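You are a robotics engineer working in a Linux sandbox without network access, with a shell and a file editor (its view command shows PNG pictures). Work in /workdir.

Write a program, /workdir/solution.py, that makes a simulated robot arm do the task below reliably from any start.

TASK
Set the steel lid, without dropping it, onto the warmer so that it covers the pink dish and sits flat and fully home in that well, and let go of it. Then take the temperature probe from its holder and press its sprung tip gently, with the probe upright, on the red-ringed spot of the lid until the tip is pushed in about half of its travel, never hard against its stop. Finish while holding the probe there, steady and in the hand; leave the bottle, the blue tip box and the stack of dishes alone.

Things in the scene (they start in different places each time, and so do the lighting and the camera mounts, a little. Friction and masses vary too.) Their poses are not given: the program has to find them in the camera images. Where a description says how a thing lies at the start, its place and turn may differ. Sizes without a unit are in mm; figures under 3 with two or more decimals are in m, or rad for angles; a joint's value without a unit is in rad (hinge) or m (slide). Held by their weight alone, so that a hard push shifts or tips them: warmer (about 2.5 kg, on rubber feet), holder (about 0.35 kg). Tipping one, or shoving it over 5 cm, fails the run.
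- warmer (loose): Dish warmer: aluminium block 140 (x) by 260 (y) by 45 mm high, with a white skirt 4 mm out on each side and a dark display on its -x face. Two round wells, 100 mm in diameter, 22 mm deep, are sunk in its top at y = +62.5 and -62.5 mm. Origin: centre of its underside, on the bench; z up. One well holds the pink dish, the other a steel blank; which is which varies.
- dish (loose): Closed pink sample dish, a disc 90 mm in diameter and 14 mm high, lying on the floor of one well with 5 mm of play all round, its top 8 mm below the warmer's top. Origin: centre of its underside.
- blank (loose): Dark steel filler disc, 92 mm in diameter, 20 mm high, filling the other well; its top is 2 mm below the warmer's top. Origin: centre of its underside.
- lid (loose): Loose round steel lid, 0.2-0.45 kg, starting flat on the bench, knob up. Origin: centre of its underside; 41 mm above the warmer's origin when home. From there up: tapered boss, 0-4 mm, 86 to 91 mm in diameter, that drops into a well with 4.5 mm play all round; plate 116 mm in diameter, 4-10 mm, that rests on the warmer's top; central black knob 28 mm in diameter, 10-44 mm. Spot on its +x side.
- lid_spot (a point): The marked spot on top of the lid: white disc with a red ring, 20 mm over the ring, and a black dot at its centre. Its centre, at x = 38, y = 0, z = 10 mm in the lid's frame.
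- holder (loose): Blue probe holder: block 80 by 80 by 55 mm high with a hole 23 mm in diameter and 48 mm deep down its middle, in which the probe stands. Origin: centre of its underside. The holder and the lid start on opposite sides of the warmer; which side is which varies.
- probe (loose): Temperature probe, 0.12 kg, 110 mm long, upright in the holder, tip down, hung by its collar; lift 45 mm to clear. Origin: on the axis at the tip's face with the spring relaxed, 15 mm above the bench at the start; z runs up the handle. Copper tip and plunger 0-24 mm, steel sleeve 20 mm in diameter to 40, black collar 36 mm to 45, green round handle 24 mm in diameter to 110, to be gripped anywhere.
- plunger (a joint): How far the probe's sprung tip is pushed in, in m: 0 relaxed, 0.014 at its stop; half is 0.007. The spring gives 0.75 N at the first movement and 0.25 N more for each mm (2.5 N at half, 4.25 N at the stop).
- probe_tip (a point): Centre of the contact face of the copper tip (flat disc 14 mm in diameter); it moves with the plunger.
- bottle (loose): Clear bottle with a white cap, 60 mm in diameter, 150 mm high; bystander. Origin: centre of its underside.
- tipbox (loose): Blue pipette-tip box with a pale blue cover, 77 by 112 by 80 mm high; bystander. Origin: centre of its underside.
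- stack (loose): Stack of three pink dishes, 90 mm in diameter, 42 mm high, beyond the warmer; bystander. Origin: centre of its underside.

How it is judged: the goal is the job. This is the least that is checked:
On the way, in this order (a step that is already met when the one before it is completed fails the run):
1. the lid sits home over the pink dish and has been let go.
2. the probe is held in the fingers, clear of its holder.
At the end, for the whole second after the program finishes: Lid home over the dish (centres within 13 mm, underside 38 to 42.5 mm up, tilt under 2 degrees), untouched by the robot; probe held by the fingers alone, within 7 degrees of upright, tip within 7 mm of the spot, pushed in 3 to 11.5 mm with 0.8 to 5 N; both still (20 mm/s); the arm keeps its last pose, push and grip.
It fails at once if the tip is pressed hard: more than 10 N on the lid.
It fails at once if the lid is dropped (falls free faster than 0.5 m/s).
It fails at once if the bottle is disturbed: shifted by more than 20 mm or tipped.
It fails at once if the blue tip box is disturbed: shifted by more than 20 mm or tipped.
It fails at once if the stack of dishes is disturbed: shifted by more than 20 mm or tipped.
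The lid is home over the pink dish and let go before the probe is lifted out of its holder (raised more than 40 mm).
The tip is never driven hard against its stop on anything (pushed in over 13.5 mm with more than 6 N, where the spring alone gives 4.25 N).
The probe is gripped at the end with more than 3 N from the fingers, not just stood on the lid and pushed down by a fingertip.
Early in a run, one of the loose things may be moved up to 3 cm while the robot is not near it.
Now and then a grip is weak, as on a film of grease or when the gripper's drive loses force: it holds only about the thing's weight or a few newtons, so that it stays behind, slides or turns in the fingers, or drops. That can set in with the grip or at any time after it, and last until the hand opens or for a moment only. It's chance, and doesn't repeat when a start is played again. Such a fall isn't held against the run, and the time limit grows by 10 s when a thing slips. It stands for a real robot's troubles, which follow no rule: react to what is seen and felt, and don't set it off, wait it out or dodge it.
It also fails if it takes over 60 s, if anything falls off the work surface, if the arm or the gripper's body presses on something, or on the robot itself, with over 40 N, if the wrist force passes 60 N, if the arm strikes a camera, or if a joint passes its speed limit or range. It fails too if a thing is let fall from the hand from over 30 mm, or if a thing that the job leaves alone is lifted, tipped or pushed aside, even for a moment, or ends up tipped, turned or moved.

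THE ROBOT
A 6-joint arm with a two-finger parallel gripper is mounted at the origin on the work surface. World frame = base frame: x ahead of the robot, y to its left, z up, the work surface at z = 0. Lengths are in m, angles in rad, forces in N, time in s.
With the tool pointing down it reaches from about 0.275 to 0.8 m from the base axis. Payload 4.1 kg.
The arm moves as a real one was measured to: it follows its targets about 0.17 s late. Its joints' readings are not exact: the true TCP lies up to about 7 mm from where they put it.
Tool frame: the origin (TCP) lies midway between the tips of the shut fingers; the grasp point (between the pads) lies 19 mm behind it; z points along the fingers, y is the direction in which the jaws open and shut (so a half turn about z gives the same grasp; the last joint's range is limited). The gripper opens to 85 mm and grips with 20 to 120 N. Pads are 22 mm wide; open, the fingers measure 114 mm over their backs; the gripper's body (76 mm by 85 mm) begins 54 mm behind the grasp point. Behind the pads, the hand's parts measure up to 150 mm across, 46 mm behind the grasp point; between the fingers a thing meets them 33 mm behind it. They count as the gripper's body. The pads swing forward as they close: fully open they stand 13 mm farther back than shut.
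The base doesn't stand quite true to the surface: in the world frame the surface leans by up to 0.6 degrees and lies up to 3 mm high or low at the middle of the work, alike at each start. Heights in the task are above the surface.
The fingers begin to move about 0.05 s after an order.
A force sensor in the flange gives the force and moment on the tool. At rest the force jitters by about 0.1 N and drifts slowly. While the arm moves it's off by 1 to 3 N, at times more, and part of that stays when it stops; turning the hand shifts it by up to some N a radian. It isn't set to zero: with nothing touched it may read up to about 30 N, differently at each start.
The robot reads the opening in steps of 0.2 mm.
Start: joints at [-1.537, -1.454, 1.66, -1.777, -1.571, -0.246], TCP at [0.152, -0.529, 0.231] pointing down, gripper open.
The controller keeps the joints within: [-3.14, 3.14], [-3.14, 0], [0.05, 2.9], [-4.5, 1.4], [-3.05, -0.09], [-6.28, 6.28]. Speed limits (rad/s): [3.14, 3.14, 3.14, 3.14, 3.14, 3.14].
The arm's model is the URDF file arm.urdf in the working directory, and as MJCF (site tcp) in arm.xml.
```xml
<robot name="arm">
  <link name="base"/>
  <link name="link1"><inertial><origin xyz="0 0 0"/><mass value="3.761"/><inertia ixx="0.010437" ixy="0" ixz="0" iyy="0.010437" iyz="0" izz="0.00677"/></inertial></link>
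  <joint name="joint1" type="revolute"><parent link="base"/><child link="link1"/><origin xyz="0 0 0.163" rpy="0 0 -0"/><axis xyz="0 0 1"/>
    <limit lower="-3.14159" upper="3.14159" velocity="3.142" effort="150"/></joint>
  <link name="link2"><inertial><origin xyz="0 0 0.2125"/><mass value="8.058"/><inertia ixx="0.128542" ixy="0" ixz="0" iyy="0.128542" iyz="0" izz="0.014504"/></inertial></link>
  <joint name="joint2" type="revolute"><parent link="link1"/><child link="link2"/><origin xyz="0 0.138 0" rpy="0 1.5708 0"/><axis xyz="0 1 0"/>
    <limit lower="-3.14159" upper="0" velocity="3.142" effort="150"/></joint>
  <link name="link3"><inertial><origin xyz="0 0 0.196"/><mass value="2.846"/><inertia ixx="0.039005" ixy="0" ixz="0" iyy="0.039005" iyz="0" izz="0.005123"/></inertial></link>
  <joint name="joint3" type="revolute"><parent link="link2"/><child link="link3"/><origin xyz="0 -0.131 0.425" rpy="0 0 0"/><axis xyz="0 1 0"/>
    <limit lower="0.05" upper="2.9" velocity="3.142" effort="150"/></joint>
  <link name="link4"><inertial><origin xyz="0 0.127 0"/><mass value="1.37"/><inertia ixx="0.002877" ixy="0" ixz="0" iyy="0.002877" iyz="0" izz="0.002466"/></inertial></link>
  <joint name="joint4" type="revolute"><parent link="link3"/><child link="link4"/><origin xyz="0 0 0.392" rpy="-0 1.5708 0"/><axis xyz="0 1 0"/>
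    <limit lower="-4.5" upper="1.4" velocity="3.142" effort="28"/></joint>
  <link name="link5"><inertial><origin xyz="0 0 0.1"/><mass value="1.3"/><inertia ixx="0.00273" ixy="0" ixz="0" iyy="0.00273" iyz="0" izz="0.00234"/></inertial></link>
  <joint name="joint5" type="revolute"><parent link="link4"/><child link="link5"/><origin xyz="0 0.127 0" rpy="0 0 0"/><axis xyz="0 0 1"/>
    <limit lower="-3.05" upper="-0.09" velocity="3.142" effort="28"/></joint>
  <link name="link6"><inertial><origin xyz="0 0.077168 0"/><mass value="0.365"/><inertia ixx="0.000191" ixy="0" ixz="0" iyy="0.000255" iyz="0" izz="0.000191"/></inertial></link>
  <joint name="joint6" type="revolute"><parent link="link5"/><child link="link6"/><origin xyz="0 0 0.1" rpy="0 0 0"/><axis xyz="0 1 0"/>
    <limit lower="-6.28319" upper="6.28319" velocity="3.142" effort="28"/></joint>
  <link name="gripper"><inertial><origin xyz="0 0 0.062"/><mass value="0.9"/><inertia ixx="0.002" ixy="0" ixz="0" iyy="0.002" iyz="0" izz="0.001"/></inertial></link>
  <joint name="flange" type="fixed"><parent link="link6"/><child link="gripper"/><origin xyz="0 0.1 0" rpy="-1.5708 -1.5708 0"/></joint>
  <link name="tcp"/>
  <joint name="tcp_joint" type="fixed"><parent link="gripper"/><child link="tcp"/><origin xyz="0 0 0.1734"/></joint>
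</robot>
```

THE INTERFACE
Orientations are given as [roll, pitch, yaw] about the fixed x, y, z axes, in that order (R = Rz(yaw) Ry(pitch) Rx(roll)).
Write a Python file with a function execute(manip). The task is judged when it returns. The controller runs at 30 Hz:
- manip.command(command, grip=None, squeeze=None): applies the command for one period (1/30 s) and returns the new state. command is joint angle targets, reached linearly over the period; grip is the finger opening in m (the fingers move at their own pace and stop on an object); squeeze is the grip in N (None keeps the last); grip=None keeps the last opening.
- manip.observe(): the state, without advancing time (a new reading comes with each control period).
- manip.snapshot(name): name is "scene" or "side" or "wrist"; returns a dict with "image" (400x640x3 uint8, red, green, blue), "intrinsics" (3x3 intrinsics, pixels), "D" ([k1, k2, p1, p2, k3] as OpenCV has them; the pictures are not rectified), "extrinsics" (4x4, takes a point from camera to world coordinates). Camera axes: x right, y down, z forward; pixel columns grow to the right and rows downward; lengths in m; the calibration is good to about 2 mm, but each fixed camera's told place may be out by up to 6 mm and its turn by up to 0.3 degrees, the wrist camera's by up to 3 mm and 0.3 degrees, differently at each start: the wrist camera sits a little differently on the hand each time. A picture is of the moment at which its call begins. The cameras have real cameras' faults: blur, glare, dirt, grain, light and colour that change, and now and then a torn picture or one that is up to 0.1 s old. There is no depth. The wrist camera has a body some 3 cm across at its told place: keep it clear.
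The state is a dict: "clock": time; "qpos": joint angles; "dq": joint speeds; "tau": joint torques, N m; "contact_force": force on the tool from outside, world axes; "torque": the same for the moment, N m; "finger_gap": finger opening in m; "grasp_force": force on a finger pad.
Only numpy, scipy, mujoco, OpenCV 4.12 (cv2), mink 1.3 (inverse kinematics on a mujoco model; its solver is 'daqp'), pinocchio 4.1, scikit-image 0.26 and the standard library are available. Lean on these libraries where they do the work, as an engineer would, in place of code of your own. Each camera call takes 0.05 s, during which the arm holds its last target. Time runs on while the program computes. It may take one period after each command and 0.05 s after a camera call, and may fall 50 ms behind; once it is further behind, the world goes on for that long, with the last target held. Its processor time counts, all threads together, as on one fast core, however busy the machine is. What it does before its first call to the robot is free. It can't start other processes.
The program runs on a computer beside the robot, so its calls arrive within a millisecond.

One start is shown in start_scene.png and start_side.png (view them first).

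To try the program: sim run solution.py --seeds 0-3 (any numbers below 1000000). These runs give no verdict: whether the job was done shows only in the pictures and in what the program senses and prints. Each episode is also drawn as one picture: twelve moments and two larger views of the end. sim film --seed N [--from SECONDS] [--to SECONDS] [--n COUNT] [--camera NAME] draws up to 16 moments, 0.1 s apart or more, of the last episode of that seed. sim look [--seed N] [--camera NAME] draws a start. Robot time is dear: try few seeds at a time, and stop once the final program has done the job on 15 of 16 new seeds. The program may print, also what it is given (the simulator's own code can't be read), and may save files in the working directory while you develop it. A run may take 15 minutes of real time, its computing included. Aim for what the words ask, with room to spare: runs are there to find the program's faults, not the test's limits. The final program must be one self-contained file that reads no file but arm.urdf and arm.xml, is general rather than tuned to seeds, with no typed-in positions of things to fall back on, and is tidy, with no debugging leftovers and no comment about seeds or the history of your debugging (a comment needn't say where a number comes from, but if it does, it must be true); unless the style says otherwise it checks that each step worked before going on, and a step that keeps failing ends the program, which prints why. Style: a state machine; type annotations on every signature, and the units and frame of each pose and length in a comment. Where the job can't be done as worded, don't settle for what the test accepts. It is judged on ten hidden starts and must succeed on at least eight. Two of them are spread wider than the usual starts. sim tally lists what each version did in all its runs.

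View /workdir/start_scene.png

View /workdir/start_side.png

```bash
cd /workdir; ls -la; cat arm.xml; sim --help; nproc
```

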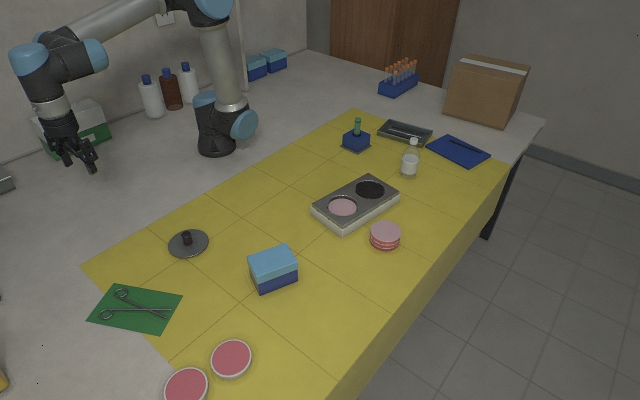

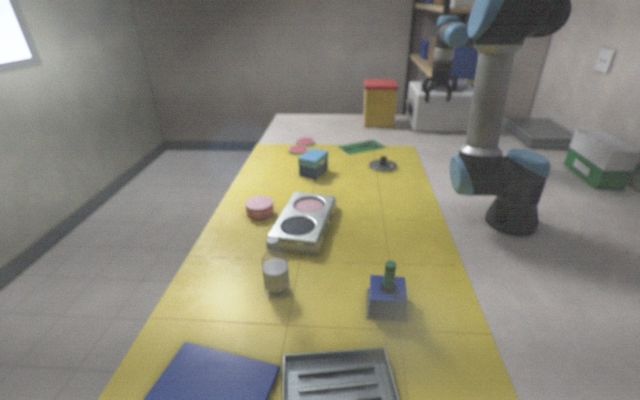

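```text
total 688
drwxr-xr-x  3 agent agent   4096 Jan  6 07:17 .
drwxr-xr-x 23 root  root    4096 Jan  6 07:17 ..
-rw-r--r--  1 agent agent   2853 Jan  1  1970 arm.urdf
-rw-r--r--  1 agent agent   1908 Jan  1  1970 arm.xml
drwxr-xr-x  2 agent agent   4096 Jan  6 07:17 pics
-rw-r--r--  1 agent agent 335133 Jan  1  1970 start_scene.png
-rw-r--r--  1 agent agent 344786 Jan  1  1970 start_side.png
<mujoco model="arm">
  <compiler angle="radian" eulerseq="XYZ"/>
  <worldbody>
    <body name="link1" pos="0 0 0.163" euler="0 0 -0">
      <joint name="joint1" axis="0 0 1" range="-3.14159 3.14159" armature="2.92"/>
      <inertial pos="0 0 0" mass="3.761" fullinertia="0.010437 0.010437 0.00677 0 0 0"/>
      <body name="link2" pos="0 0.138 0" euler="0 1.5708 0">
        <joint name="joint2" axis="0 1 0" range="-3.14159 0" armature="2.92"/>
        <inertial pos="0 0 0.2125" mass="8.058" fullinertia="0.128542 0.128542 0.014504 0 0 0"/>
        <body name="link3" pos="0 -0.131 0.425" euler="0 0 0">
          <joint name="joint3" axis="0 1 0" range="0.05 2.9" armature="2.59"/>
          <inertial pos="0 0 0.196" mass="2.846" fullinertia="0.039005 0.039005 0.005123 0 0 0"/>
          <body name="link4" pos="0 0 0.392" euler="-0 1.5708 0">
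            <joint name="joint4" axis="0 1 0" range="-4.5 1.4" armature="0.302"/>
            <inertial pos="0 0.127 0" mass="1.37" fullinertia="0.002877 0.002877 0.002466 0 0 0"/>
            <body name="link5" pos="0 0.127 0" euler="0 0 0">
              <joint name="joint5" axis="0 0 1" range="-3.05 -0.09" armature="0.297"/>
              <inertial pos="0 0 0.1" mass="1.3" fullinertia="0.00273 0.00273 0.00234 0 0 0"/>
              <body name="link6" pos="0 0 0.1" euler="0 0 0">
                <joint name="joint6" axis="0 1 0" range="-6.28319 6.28319" armature="0.292"/>
                <inertial pos="0 0.077168 0" mass="0.365" fullinertia="0.000191 0.000255 0.000191 0 0 0"/>
                <body name="gripper" pos="0 0.1 0" euler="-1.5708 -1.5708 0">
                  <inertial pos="0 0 0.062" mass="0.9" diaginertia="0.002 0.002 0.001"/>
                  <site name="tcp" pos="0 0 0.1734"/>
                </body>
              </body>
            </body>
          </body>
        </body>
      </body>
    </body>
  </worldbody>
</mujoco>usage: sim [-h] {run,look,film,tally} ...

positional arguments:
  {run,look,film,tally}

options:
  -h, --help            show this help message and exit
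4
```

```bash
cd /workdir; sim run --help; sim look --help; sim film --help; for s in 1 2 3 4 5 6; do sim look --seed $s --camera scene; done; sim look --seed 1 --camera wrist; ls pics; python3 -c "import cv2,mujoco,scipy;print(cv2.__version__)"
```

```text
usage: sim run [-h] [--seeds SEEDS] [--film] program

positional arguments:
  program

options:
  -h, --help     show this help message and exit
  --seeds SEEDS
  --film
usage: sim look [-h] [--seed SEED] [--camera CAMERA]

options:
  -h, --help       show this help message and exit
  --seed SEED
  --camera CAMERA
usage: sim film [-h] [--seed SEED] [--from START] [--to STOP] [--n N]
                [--camera CAMERA]

options:
  -h, --help       show this help message and exit
  --seed SEED
  --from START
  --to STOP
  --n N
  --camera CAMERA
picture: /workdir/pics/look_1.png
picture: /workdir/pics/look_2.png
picture: /workdir/pics/look_3.png
picture: /workdir/pics/look_4.png
picture: /workdir/pics/look_5.png
picture: /workdir/pics/look_6.png
picture: /workdir/pics/look_7.png
look_1.png
look_2.png
look_3.png
look_4.png
look_5.png
look_6.png
look_7.png
4.12.0
```

```bash
cd /workdir; python3 -c "
import cv2,numpy as np
I=[cv2.imread(f'pics/look_{i}.png') for i in range(1,8)]
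print([i.shape for i in I])
cv2.imwrite('m.png',np.vstack([np.hstack(I[0:2]),np.hstack(I[2:4]),np.hstack(I[4:6])]))"
```

View /workdir/m.png

View /workdir/pics/look_7.png

```text
[(400, 640, 3), (400, 640, 3), (400, 640, 3), (400, 640, 3), (400, 640, 3), (400, 640, 3), (400, 640, 3)]
```

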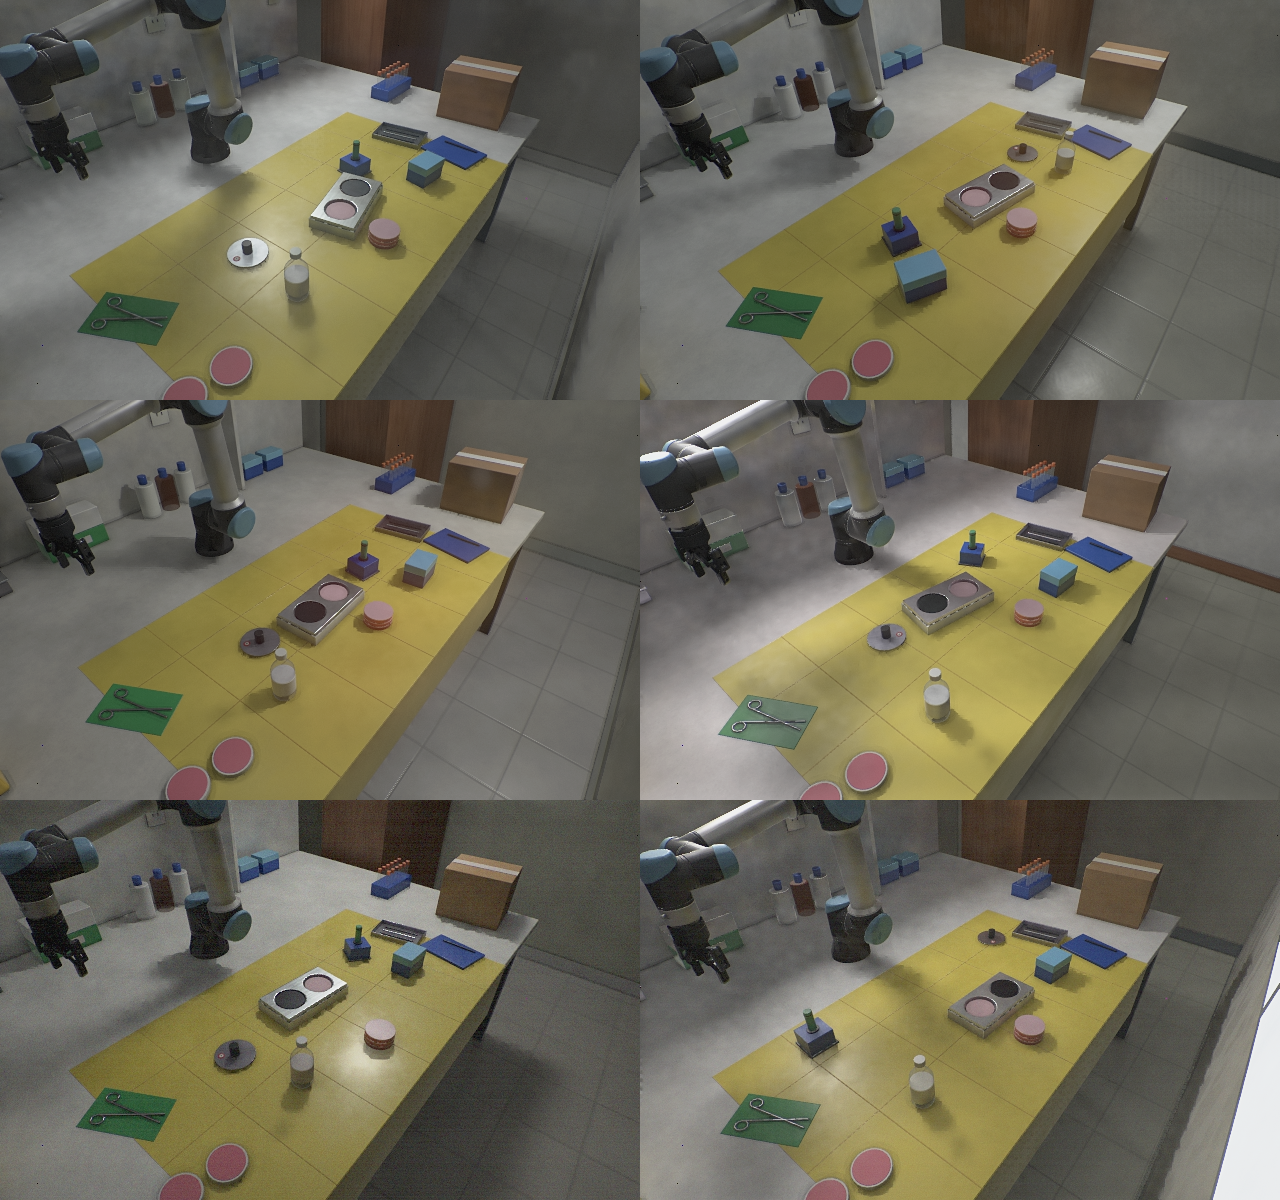

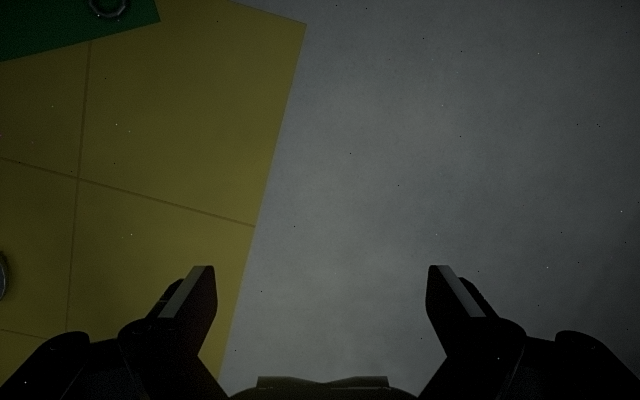

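```bash
cd /workdir; mkdir -p d; cat > ex0.py <<'E'
import numpy as np, mujoco, pickle, time
from scipy.spatial.transform import Rotation as Ro
np.set_printoptions(precision=4,suppress=True)
m=mujoco.MjModel.from_xml_path('arm.xml'); d=mujoco.MjData(m)
def fk(q):
    d.qpos[:]=q; mujoco.mj_kinematics(m,d); T=np.eye(4); T[:3,:3]=d.site_xmat[0].reshape(3,3);T[:3,3]=d.site_xpos[0];return T
def execute(manip):
    s=manip.observe(); print(s); T=fk(s['qpos']); print(T)
    for n in ['scene','side','wrist']:
        p=manip.snapshot(n); print(n,{k:v for k,v in p.items() if k!='image'})
    print(np.linalg.inv(T)@p['extrinsics'])
E
sim run ex0.py --seeds 1
```

```text
seed 1: ran (1.45 s)
  peaks (forces smoothed over 0.04 s; joint_speed as a share of its limit): {'wrist_N': 0.02, 'joint_speed': 0.0}
  printed:
    {'clock': 0.0, 'qpos': array([-1.5371, -1.4535,  1.66  , -1.7773, -1.5708, -0.2461]), 'dq': array([-0.0001,  0.0003, -0.0011, -0.0001,  0.0018,  0.0012]), 'tau': array([  0.1429, -28.1489, -22.5915,  -2.5209,   0.0263,   0.0301]), 'contact_force': array([ 0.9796, -7.1697, -3.1324]), 'torque': array([0.0251, 0.0017, 0.0217]), 'grasp_force': 0.0, 'finger_gap': 0.08541}
    [[ 0.2762 -0.9611 -0.      0.1519]
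     [-0.9611 -0.2762  0.     -0.5286]
     [-0.      0.     -1.      0.2313]
     [ 0.      0.      0.      1.    ]]
    scene {'intrinsics': array([[385.9278,   0.    , 319.6722],
           [  0.    , 385.7611, 204.1333],
           [  0.    ,   0.    ,   1.    ]]), 'D': array([-0.0074, -0.0532, -0.0006,  0.    ,  0.0362]), 'extrinsics': array([[ 0.7885,  0.3826, -0.4815,  1.1509],
           [ 0.615 , -0.485 ,  0.6217, -0.7785],
           [ 0.0043, -0.7863, -0.6178,  0.7822],
           [ 0.    ,  0.    ,  0.    ,  1.    ]])}
    side {'intrinsics': array([[360.225 ,   0.    , 321.2333],
           [  0.    , 359.8583, 200.35  ],
           [  0.    ,   0.    ,   1.    ]]), 'D': array([-0.0533,  0.0613,  0.0001,  0.0002, -0.0203]), 'extrinsics': array([[-0.998 , -0.0148,  0.0619,  0.5075],
           [-0.0613,  0.4861, -0.8718,  0.9854],
           [-0.0172, -0.8738, -0.486 ,  0.6182],
           [ 0.    ,  0.    ,  0.    ,  1.    ]])}
    wrist {'intrinsics': array([[361.8   ,   0.    , 319.5   ],
           [  0.    , 362.8556, 199.5   ],
           [  0.    ,   0.    ,   1.    ]]), 'D': array([-0.0809,  0.06  ,  0.    ,  0.    ,  0.    ]), 'extrinsics': array([[-0.9612, -0.2639, -0.0803,  0.1748],
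           [-0.2759,  0.9195,  0.2799, -0.599 ],
           [-0.    ,  0.2912, -0.9567,  0.3739],
           [ 0.    ,  0.    ,  0.    ,  1.    ]])}
    [[-0.0003 -0.9567 -0.2912  0.074 ]
     [ 1.     -0.0003 -0.0001 -0.0025]
     [ 0.     -0.2912  0.9567 -0.1426]
     [ 0.      0.      0.      1.    ]]
1 run
```

```bash
cd /workdir; cat > base.py <<'E'
import numpy as np, mujoco, mink, pickle, time, cv2, os
from scipy.spatial.transform import Rotation as Ro
np.set_printoptions(precision=4,suppress=True)
class Arm:
    def __init__(s,manip):
        s.m=mujoco.MjModel.from_xml_path('arm.xml'); s.d=mujoco.MjData(s.m)
        s.c=mink.Configuration(s.m); s.t=mink.FrameTask('tcp','site',1.,1.)
        s.manip=manip; s.s=manip.observe(); s.q=np.array(s.s['qpos']); T=s.fk(s.q)
        s.p=T[:3,3].copy(); s.yaw=np.arctan2(T[1,0],T[0,0]); s.log=[]; s.pics=[]
    def fk(s,q):
        s.d.qpos[:]=q; mujoco.mj_kinematics(s.m,s.d); T=np.eye(4); T[:3,:3]=s.d.site_xmat[0].reshape(3,3);T[:3,3]=s.d.site_xpos[0];return T
    def go(s,p,yaw,**k):
        T=np.eye(4);T[:3,:3]=Ro.from_euler('xyz',[np.pi,0,yaw]).as_matrix();T[:3,3]=p
        s.t.set_target(mink.SE3.from_matrix(T)); s.c.update(s.q)
        for _ in range(2): s.c.integrate_inplace(mink.solve_ik(s.c,[s.t],1.,'daqp',1e-6,limits=[]),1.)
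        s.q=s.c.q.copy(); s.p=np.array(p,float); s.yaw=yaw; s.s=s.manip.command(s.q,**k); s.log.append((s.p.copy(),s.fk(s.s['qpos']),s.s))
    def move(s,p,yaw,T,lin=False):
        p0,y0=s.p.copy(),s.yaw;n=int(T*30)
        for i in range(1,n+1):
            u=i/n
            if not lin:u=u**3*(10-15*u+6*u*u)
            s.go(p0+(np.array(p)-p0)*u,y0+(yaw-y0)*u)
    def wait(s,T,**k):
        for i in range(int(T*30)): s.go(s.p,s.yaw,**k)
    def snap(s,n):
        p=s.manip.snapshot(n);p['name']=n;p['T']=s.fk(s.manip.observe()['qpos']);s.pics.append(p)
    def save(s,pre):
        i=0
        while os.path.exists(f'd/{pre}{i}.pk'):i+=1
        pickle.dump((s.pics,s.log),open(f'd/{pre}{i}.pk','wb'));print(i)
E
cat base.py > ex1.py; cat >> ex1.py <<'E'
def execute(manip):
    a=Arm(manip); a.snap('scene');a.snap('side')
    for y,yaw in((-.3,-.6),(0,0),(.3,.6)):
        a.move([.5 if y==0 else .42,y,.22],yaw,1.5);a.wait(.4);a.snap('wrist')
    a.move([.45,0,.22],0,1.5);a.wait(1)
    a.move([.45,0,.17],0,1.);a.wait(1)
    a.move([.45,0,.16],0,2.,True);a.wait(1)
    for i in range(4):
        a.move(a.p-[0,0,.002],0,.2);a.wait(.5)
    a.move([.45,0,.132],0,1.5,True);a.wait(1)
    a.save('a')
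E
time sim run ex1.py --seeds 1-3; ls d
```

```text
seed 1: ran (20.05 s)
  peaks (forces smoothed over 0.04 s; joint_speed as a share of its limit): {'wrist_N': 1.06, 'joint_speed': 0.26}
  printed:
    0
seed 2: ran (20.05 s)
  peaks (forces smoothed over 0.04 s; joint_speed as a share of its limit): {'wrist_N': 1.06, 'joint_speed': 0.26}
  printed:
    2
seed 3: ran (20.05 s)
  peaks (forces smoothed over 0.04 s; joint_speed as a share of its limit): {'wrist_N': 1.06, 'joint_speed': 0.26}
  printed:
    1
seed 1 drawn, picture: /workdir/pics/film_4_1.png
seed 2 drawn, picture: /workdir/pics/film_4_2.png
seed 3 drawn, picture: /workdir/pics/film_4_3.png
3 run
a0.pk
a1.pk
a2.pk

real	0m38.137s
user	0m0.029s
sys	0m0.017s
```

```bash
cd /workdir; python3 -c "
import cv2,numpy as np,pickle
R=[]
for i in range(3):
  P,L=pickle.load(open(f'd/a{i}.pk','rb'))
  R.append(np.hstack([p['image'][...,::-1] for p in P[2:]]))
  print(np.linalg.inv(P[2]['T'])@P[2]['extrinsics']-np.linalg.inv(P[4]['T'])@P[4]['extrinsics'], (np.linalg.inv(P[2]['T'])@P[2]['extrinsics'])[:3,3],P[2]['intrinsics'])
cv2.imwrite('m.png',np.vstack(R))
import matplotlib;matplotlib.use('Agg');import matplotlib.pyplot as pl
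f,a=pl.subplots(4,figsize=(14,12))
for i in range(3):
  P,L=pickle.load(open(f'd/a{i}.pk','rb'))
  t=[l[2]['clock'] for l in L];F=np.array([l[2]['contact_force'] for l in L]);a[i].plot(t,F-F[0]);a[i].grid()
a[3].plot(t,[l[0][2] for l in L]);a[3].plot(t,[l[1][2,3] for l in L])
pl.savefig('f.png')
"
```

View /workdir/m.png

View /workdir/f.png

```text
[[-4.31282778e-05 -7.82886754e-06  2.57719729e-05 -6.81616884e-07]
 [-1.58002958e-08 -3.97733406e-05 -1.74413078e-05  2.19633681e-05]
 [ 5.11244641e-06  2.57650505e-05  7.84312604e-06 -1.30404113e-05]
 [ 0.00000000e+00  0.00000000e+00  0.00000000e+00  0.00000000e+00]] [ 0.07399594 -0.00247308 -0.14255401] [[361.8          0.         319.5       ]
 [  0.         362.85555556 199.5       ]
 [  0.           0.           1.        ]]
[[ 4.09044014e-05 -8.26525337e-06  2.71065550e-05  6.39022049e-06]
 [ 1.40890017e-08  2.91339575e-05  4.47589156e-05 -2.01600218e-06]
 [-3.43263287e-05  2.71219930e-05  8.25502966e-06 -2.31442153e-05]
 [ 0.00000000e+00  0.00000000e+00  0.00000000e+00  0.00000000e+00]] [ 0.0740033  -0.00248441 -0.14257073] [[361.8          0.         319.5       ]
 [  0.         362.85555556 199.5       ]
 [  0.           0.           1.        ]]
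[[ 4.91113952e-06 -4.65645051e-06  1.52904276e-05 -3.49817724e-06]
 [ 1.50793034e-09  7.08621658e-06 -6.41564198e-06 -7.24204826e-07]
 [ 8.20685107e-06  1.52883576e-05  4.65377586e-06 -6.48493128e-06]
 [ 0.00000000e+00  0.00000000e+00  0.00000000e+00  0.00000000e+00]] [ 0.07399746 -0.00248317 -0.14254305] [[361.8          0.         319.5       ]
 [  0.         362.85555556 199.5       ]
 [  0.           0.           1.        ]]
Traceback (most recent call last):
  File "<string>", line 9, in <module>
    import matplotlib;matplotlib.use('Agg');import matplotlib.pyplot as pl
    ^^^^^^^^^^^^^^^^^
ModuleNotFoundError: No module named 'matplotlib'
```

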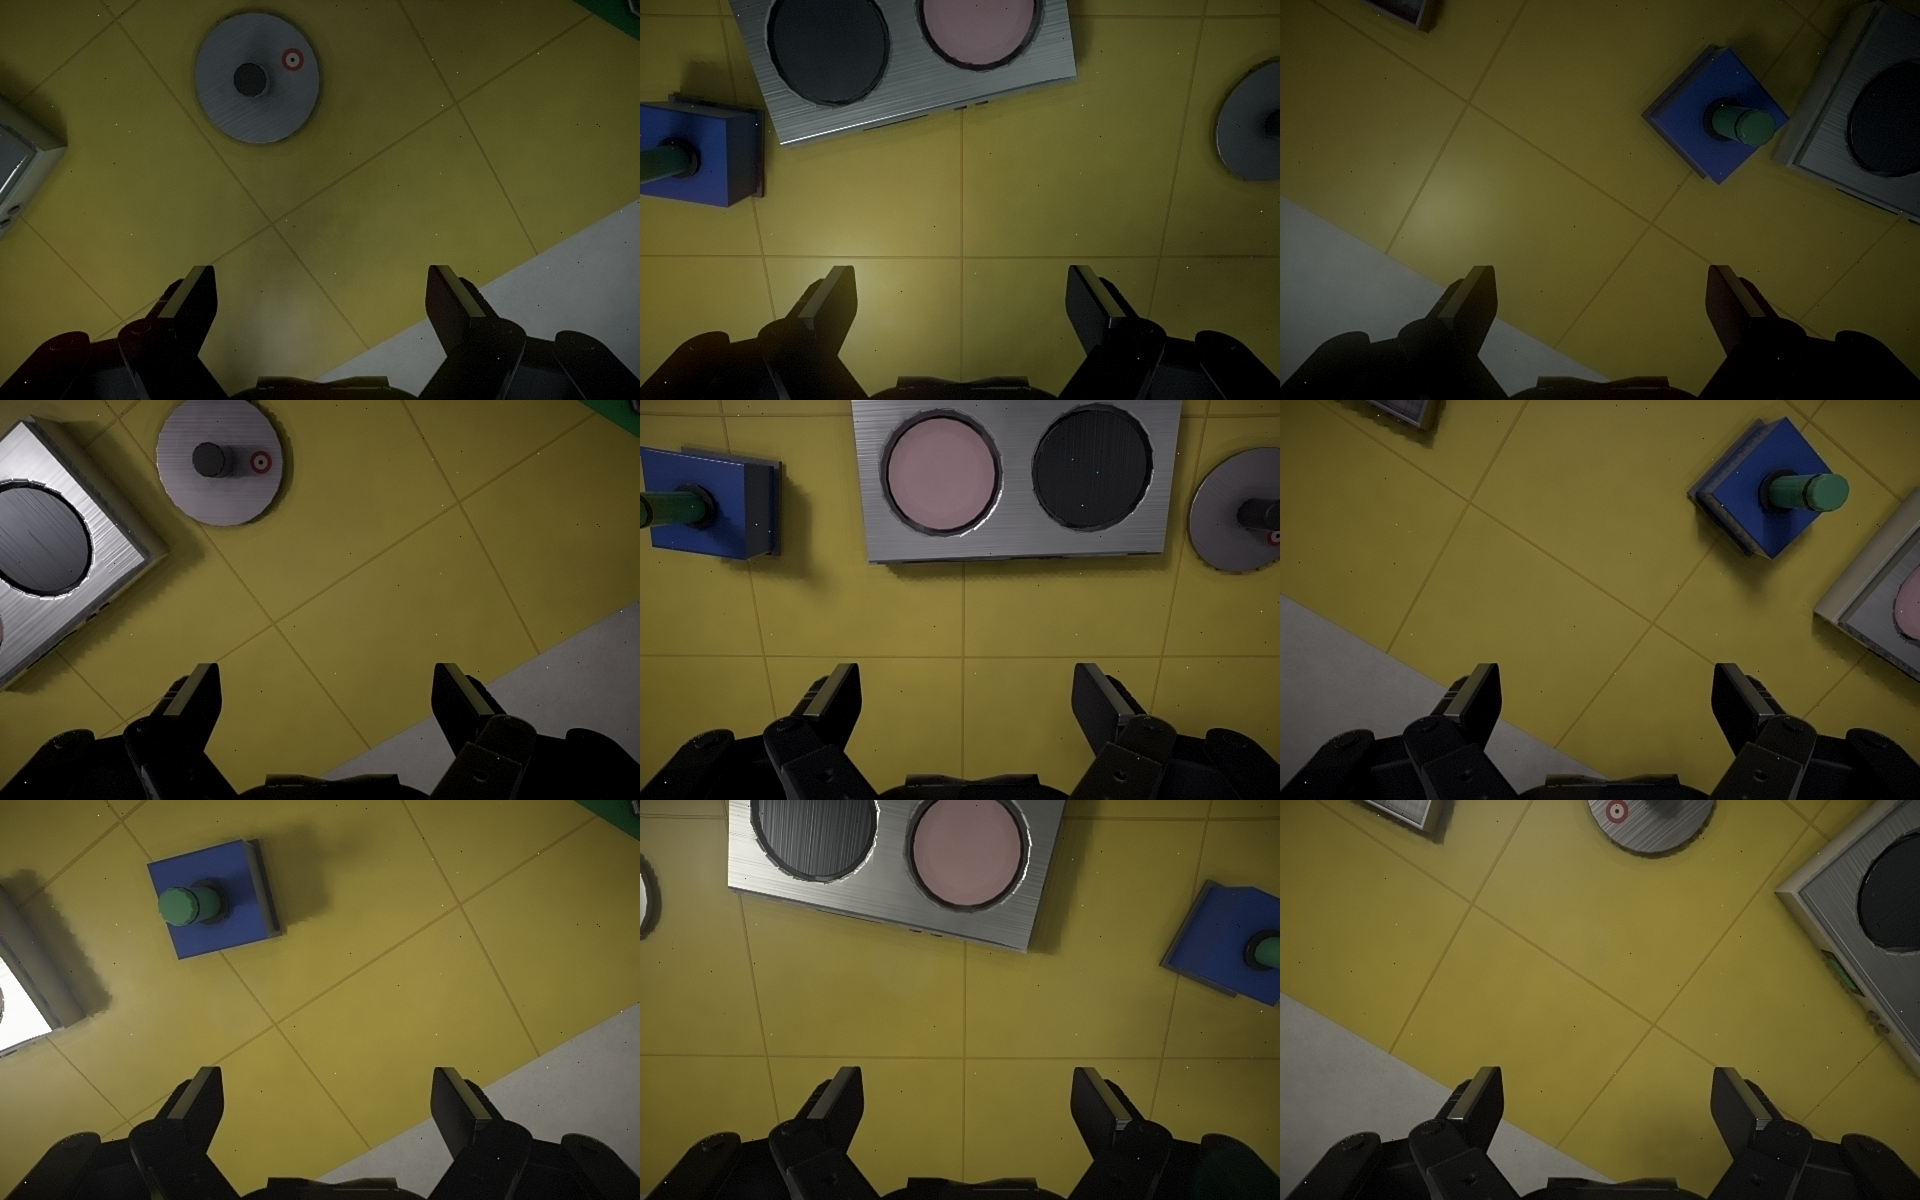

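```text
The path /workdir/f.png does not exist. Please provide a valid path.
```

```bash
cd /workdir; cat > plot.py <<'E'
import cv2,numpy as np
def plot(panels,fn,W=1500,H=240):
    out=[]
    for t,Y,name in panels:
        t=np.array(t);Y=np.array(Y,float).reshape(len(t),-1);im=np.full((H,W,3),255,np.uint8)
        lo,hi=Y.min(),Y.max()+1e-9
        X=lambda x:(60+(x-t.min())/(t.max()-t.min())*(W-70));Z=lambda y:(H-20-(y-lo)/(hi-lo)*(H-35))
        for v in np.linspace(lo,hi,6):
            cv2.line(im,(60,int(Z(v))),(W,int(Z(v))),(220,)*3);cv2.putText(im,f'{v:.4g}',(0,int(Z(v))+4),0,.4,(0,0,0))
        for v in np.linspace(t.min(),t.max(),16):
            cv2.line(im,(int(X(v)),0),(int(X(v)),H-20),(220,)*3);cv2.putText(im,f'{v:.4g}',(int(X(v))-15,H-5),0,.4,(0,0,0))
        for k in range(Y.shape[1]):
            cv2.polylines(im,[np.c_[X(t),Z(Y[:,k])].astype(np.int32)],False,[(0,0,255),(0,160,0),(255,0,0),(0,0,0)][(k if Y.shape[1]>1 else 2)%4],1,cv2.LINE_AA)
        cv2.putText(im,name,(70,12),0,.5,(0,0,0));out.append(im)
    cv2.imwrite(fn,np.vstack(out))
E
python3 -c "
import numpy as np,pickle
from plot import plot
A=[]
for i in range(3):
  P,L=pickle.load(open(f'd/a{i}.pk','rb'))
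  t=[l[2]['clock'] for l in L];F=np.array([l[2]['contact_force'] for l in L]);A.append((t,F-F[0],'F'))
A.append((t,[(l[0][2],l[1][2,3]) for l in L],'z'))
print([ (l[1][:3,3]-l[0]).round(5) for l in L[-1:]+L[260:261]])
plot(A,'f.png')
"
```

View /workdir/f.png

```text
[array([-0., -0., -0.]), array([ 1.000e-04, -3.000e-05,  1.309e-02])]
```

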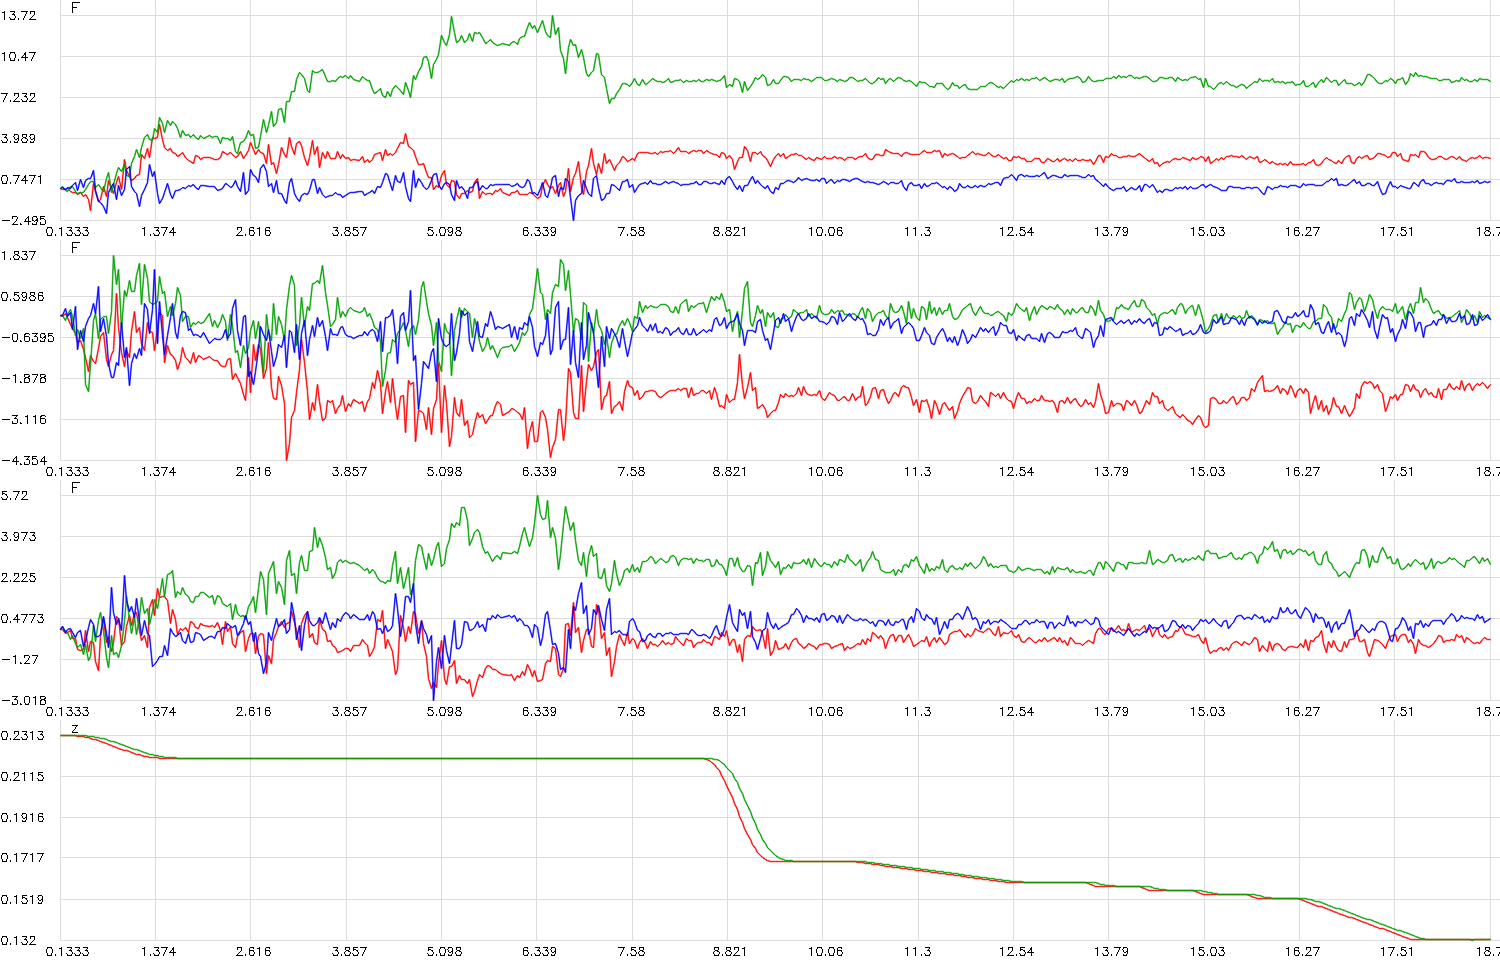

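```bash
cd /workdir; python3 -c "
import cv2,numpy as np,pickle
def rect(p,c,z,h=.08,n=480):
  im=cv2.undistort(p['image'],p['intrinsics'],p['D']);W=np.linalg.inv(p['extrinsics'])[:3];r=2*h/n
  A=np.array([[r,0,c[0]-h],[0,r,c[1]-h],[0,0,z],[0,0,1]]);return cv2.warpPerspective(im,p['intrinsics']@W@A,(n,n),flags=cv2.INTER_CUBIC|cv2.WARP_INVERSE_MAP)[...,::-1]
def bp(p,uv,z):
  x=cv2.undistortPoints(np.array([[uv]],float),p['intrinsics'],p['D'])[0,0];T=p['extrinsics'];d=T[:3,:3]@[*x,1];return T[:3,3]+d*(z-T[2,3])/d[2]
D=[pickle.load(open(f'd/a{i}.pk','rb'))[0] for i in range(3)]
O=[]
for i,k,uv,z,r in [(1,3,(302,72),.045,.05),(1,3,(452,68),.045,.05),(2,3,(328,50),.045,.05),(0,3,(188,42),.045,.05),(0,2,(257,77),.01,.058),(1,2,(220,62),.01,.058),(1,4,(548,92),.125,.012),(2,2,(178,105),.125,.012)]:
  c=bp(D[i][k],uv,z);print(c);o=(255*(rect(D[i][k],c,z)/255)**.7).astype(np.uint8).copy()
  for a in np.arange(0,6.28,.5):cv2.circle(o,(int(240+r*3000*np.cos(a)),int(240+r*3000*np.sin(a))),1,(0,0,255),-1)
  O.append(o)
cv2.imwrite('m.png',np.vstack([np.hstack(O[:4]),np.hstack(O[4:])]))
"
cat base.py > ex2.py; cat >> ex2.py <<'E'
def execute(manip):
    a=Arm(manip); a.snap('scene');a.snap('side')
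    for p,yaw in(((.56,-.2,.38),0),((.56,.2,.38),0)):
        a.move(p,yaw,1.5);a.wait(.35);a.snap('wrist')
    a.save('b')
E
sim run ex2.py --seeds 4-13 | grep -v drawn | tail -5
python3 -c "
import cv2,numpy as np,pickle
R=[]
for i in range(10):
  P,L=pickle.load(open(f'd/b{i}.pk','rb'))
  R.append(np.hstack([p['image'][...,::-1] for p in P[:1:-1]]))
cv2.imwrite('f.png',cv2.resize(np.vstack([np.hstack(R[i:i+2]) for i in range(0,10,2)]),None,fx=.75,fy=.75,interpolation=cv2.INTER_AREA))"
```

View /workdir/m.png

View /workdir/f.png

```text
[0.58841636 0.01708191 0.045     ]
[ 0.59237187 -0.10880933  0.045     ]
[ 0.60575546 -0.00455927  0.045     ]
[0.61283752 0.11096011 0.045     ]
[ 0.52508421 -0.29830349  0.01      ]
[ 0.55543578 -0.27807729  0.01      ]
[0.56275423 0.2221376  0.125     ]
[ 0.52677969 -0.25948447  0.125     ]
seed 13: ran (5.17 s)
  peaks (forces smoothed over 0.04 s; joint_speed as a share of its limit): {'wrist_N': 1.65, 'joint_speed': 0.4}
  printed:
    8
10 run
```

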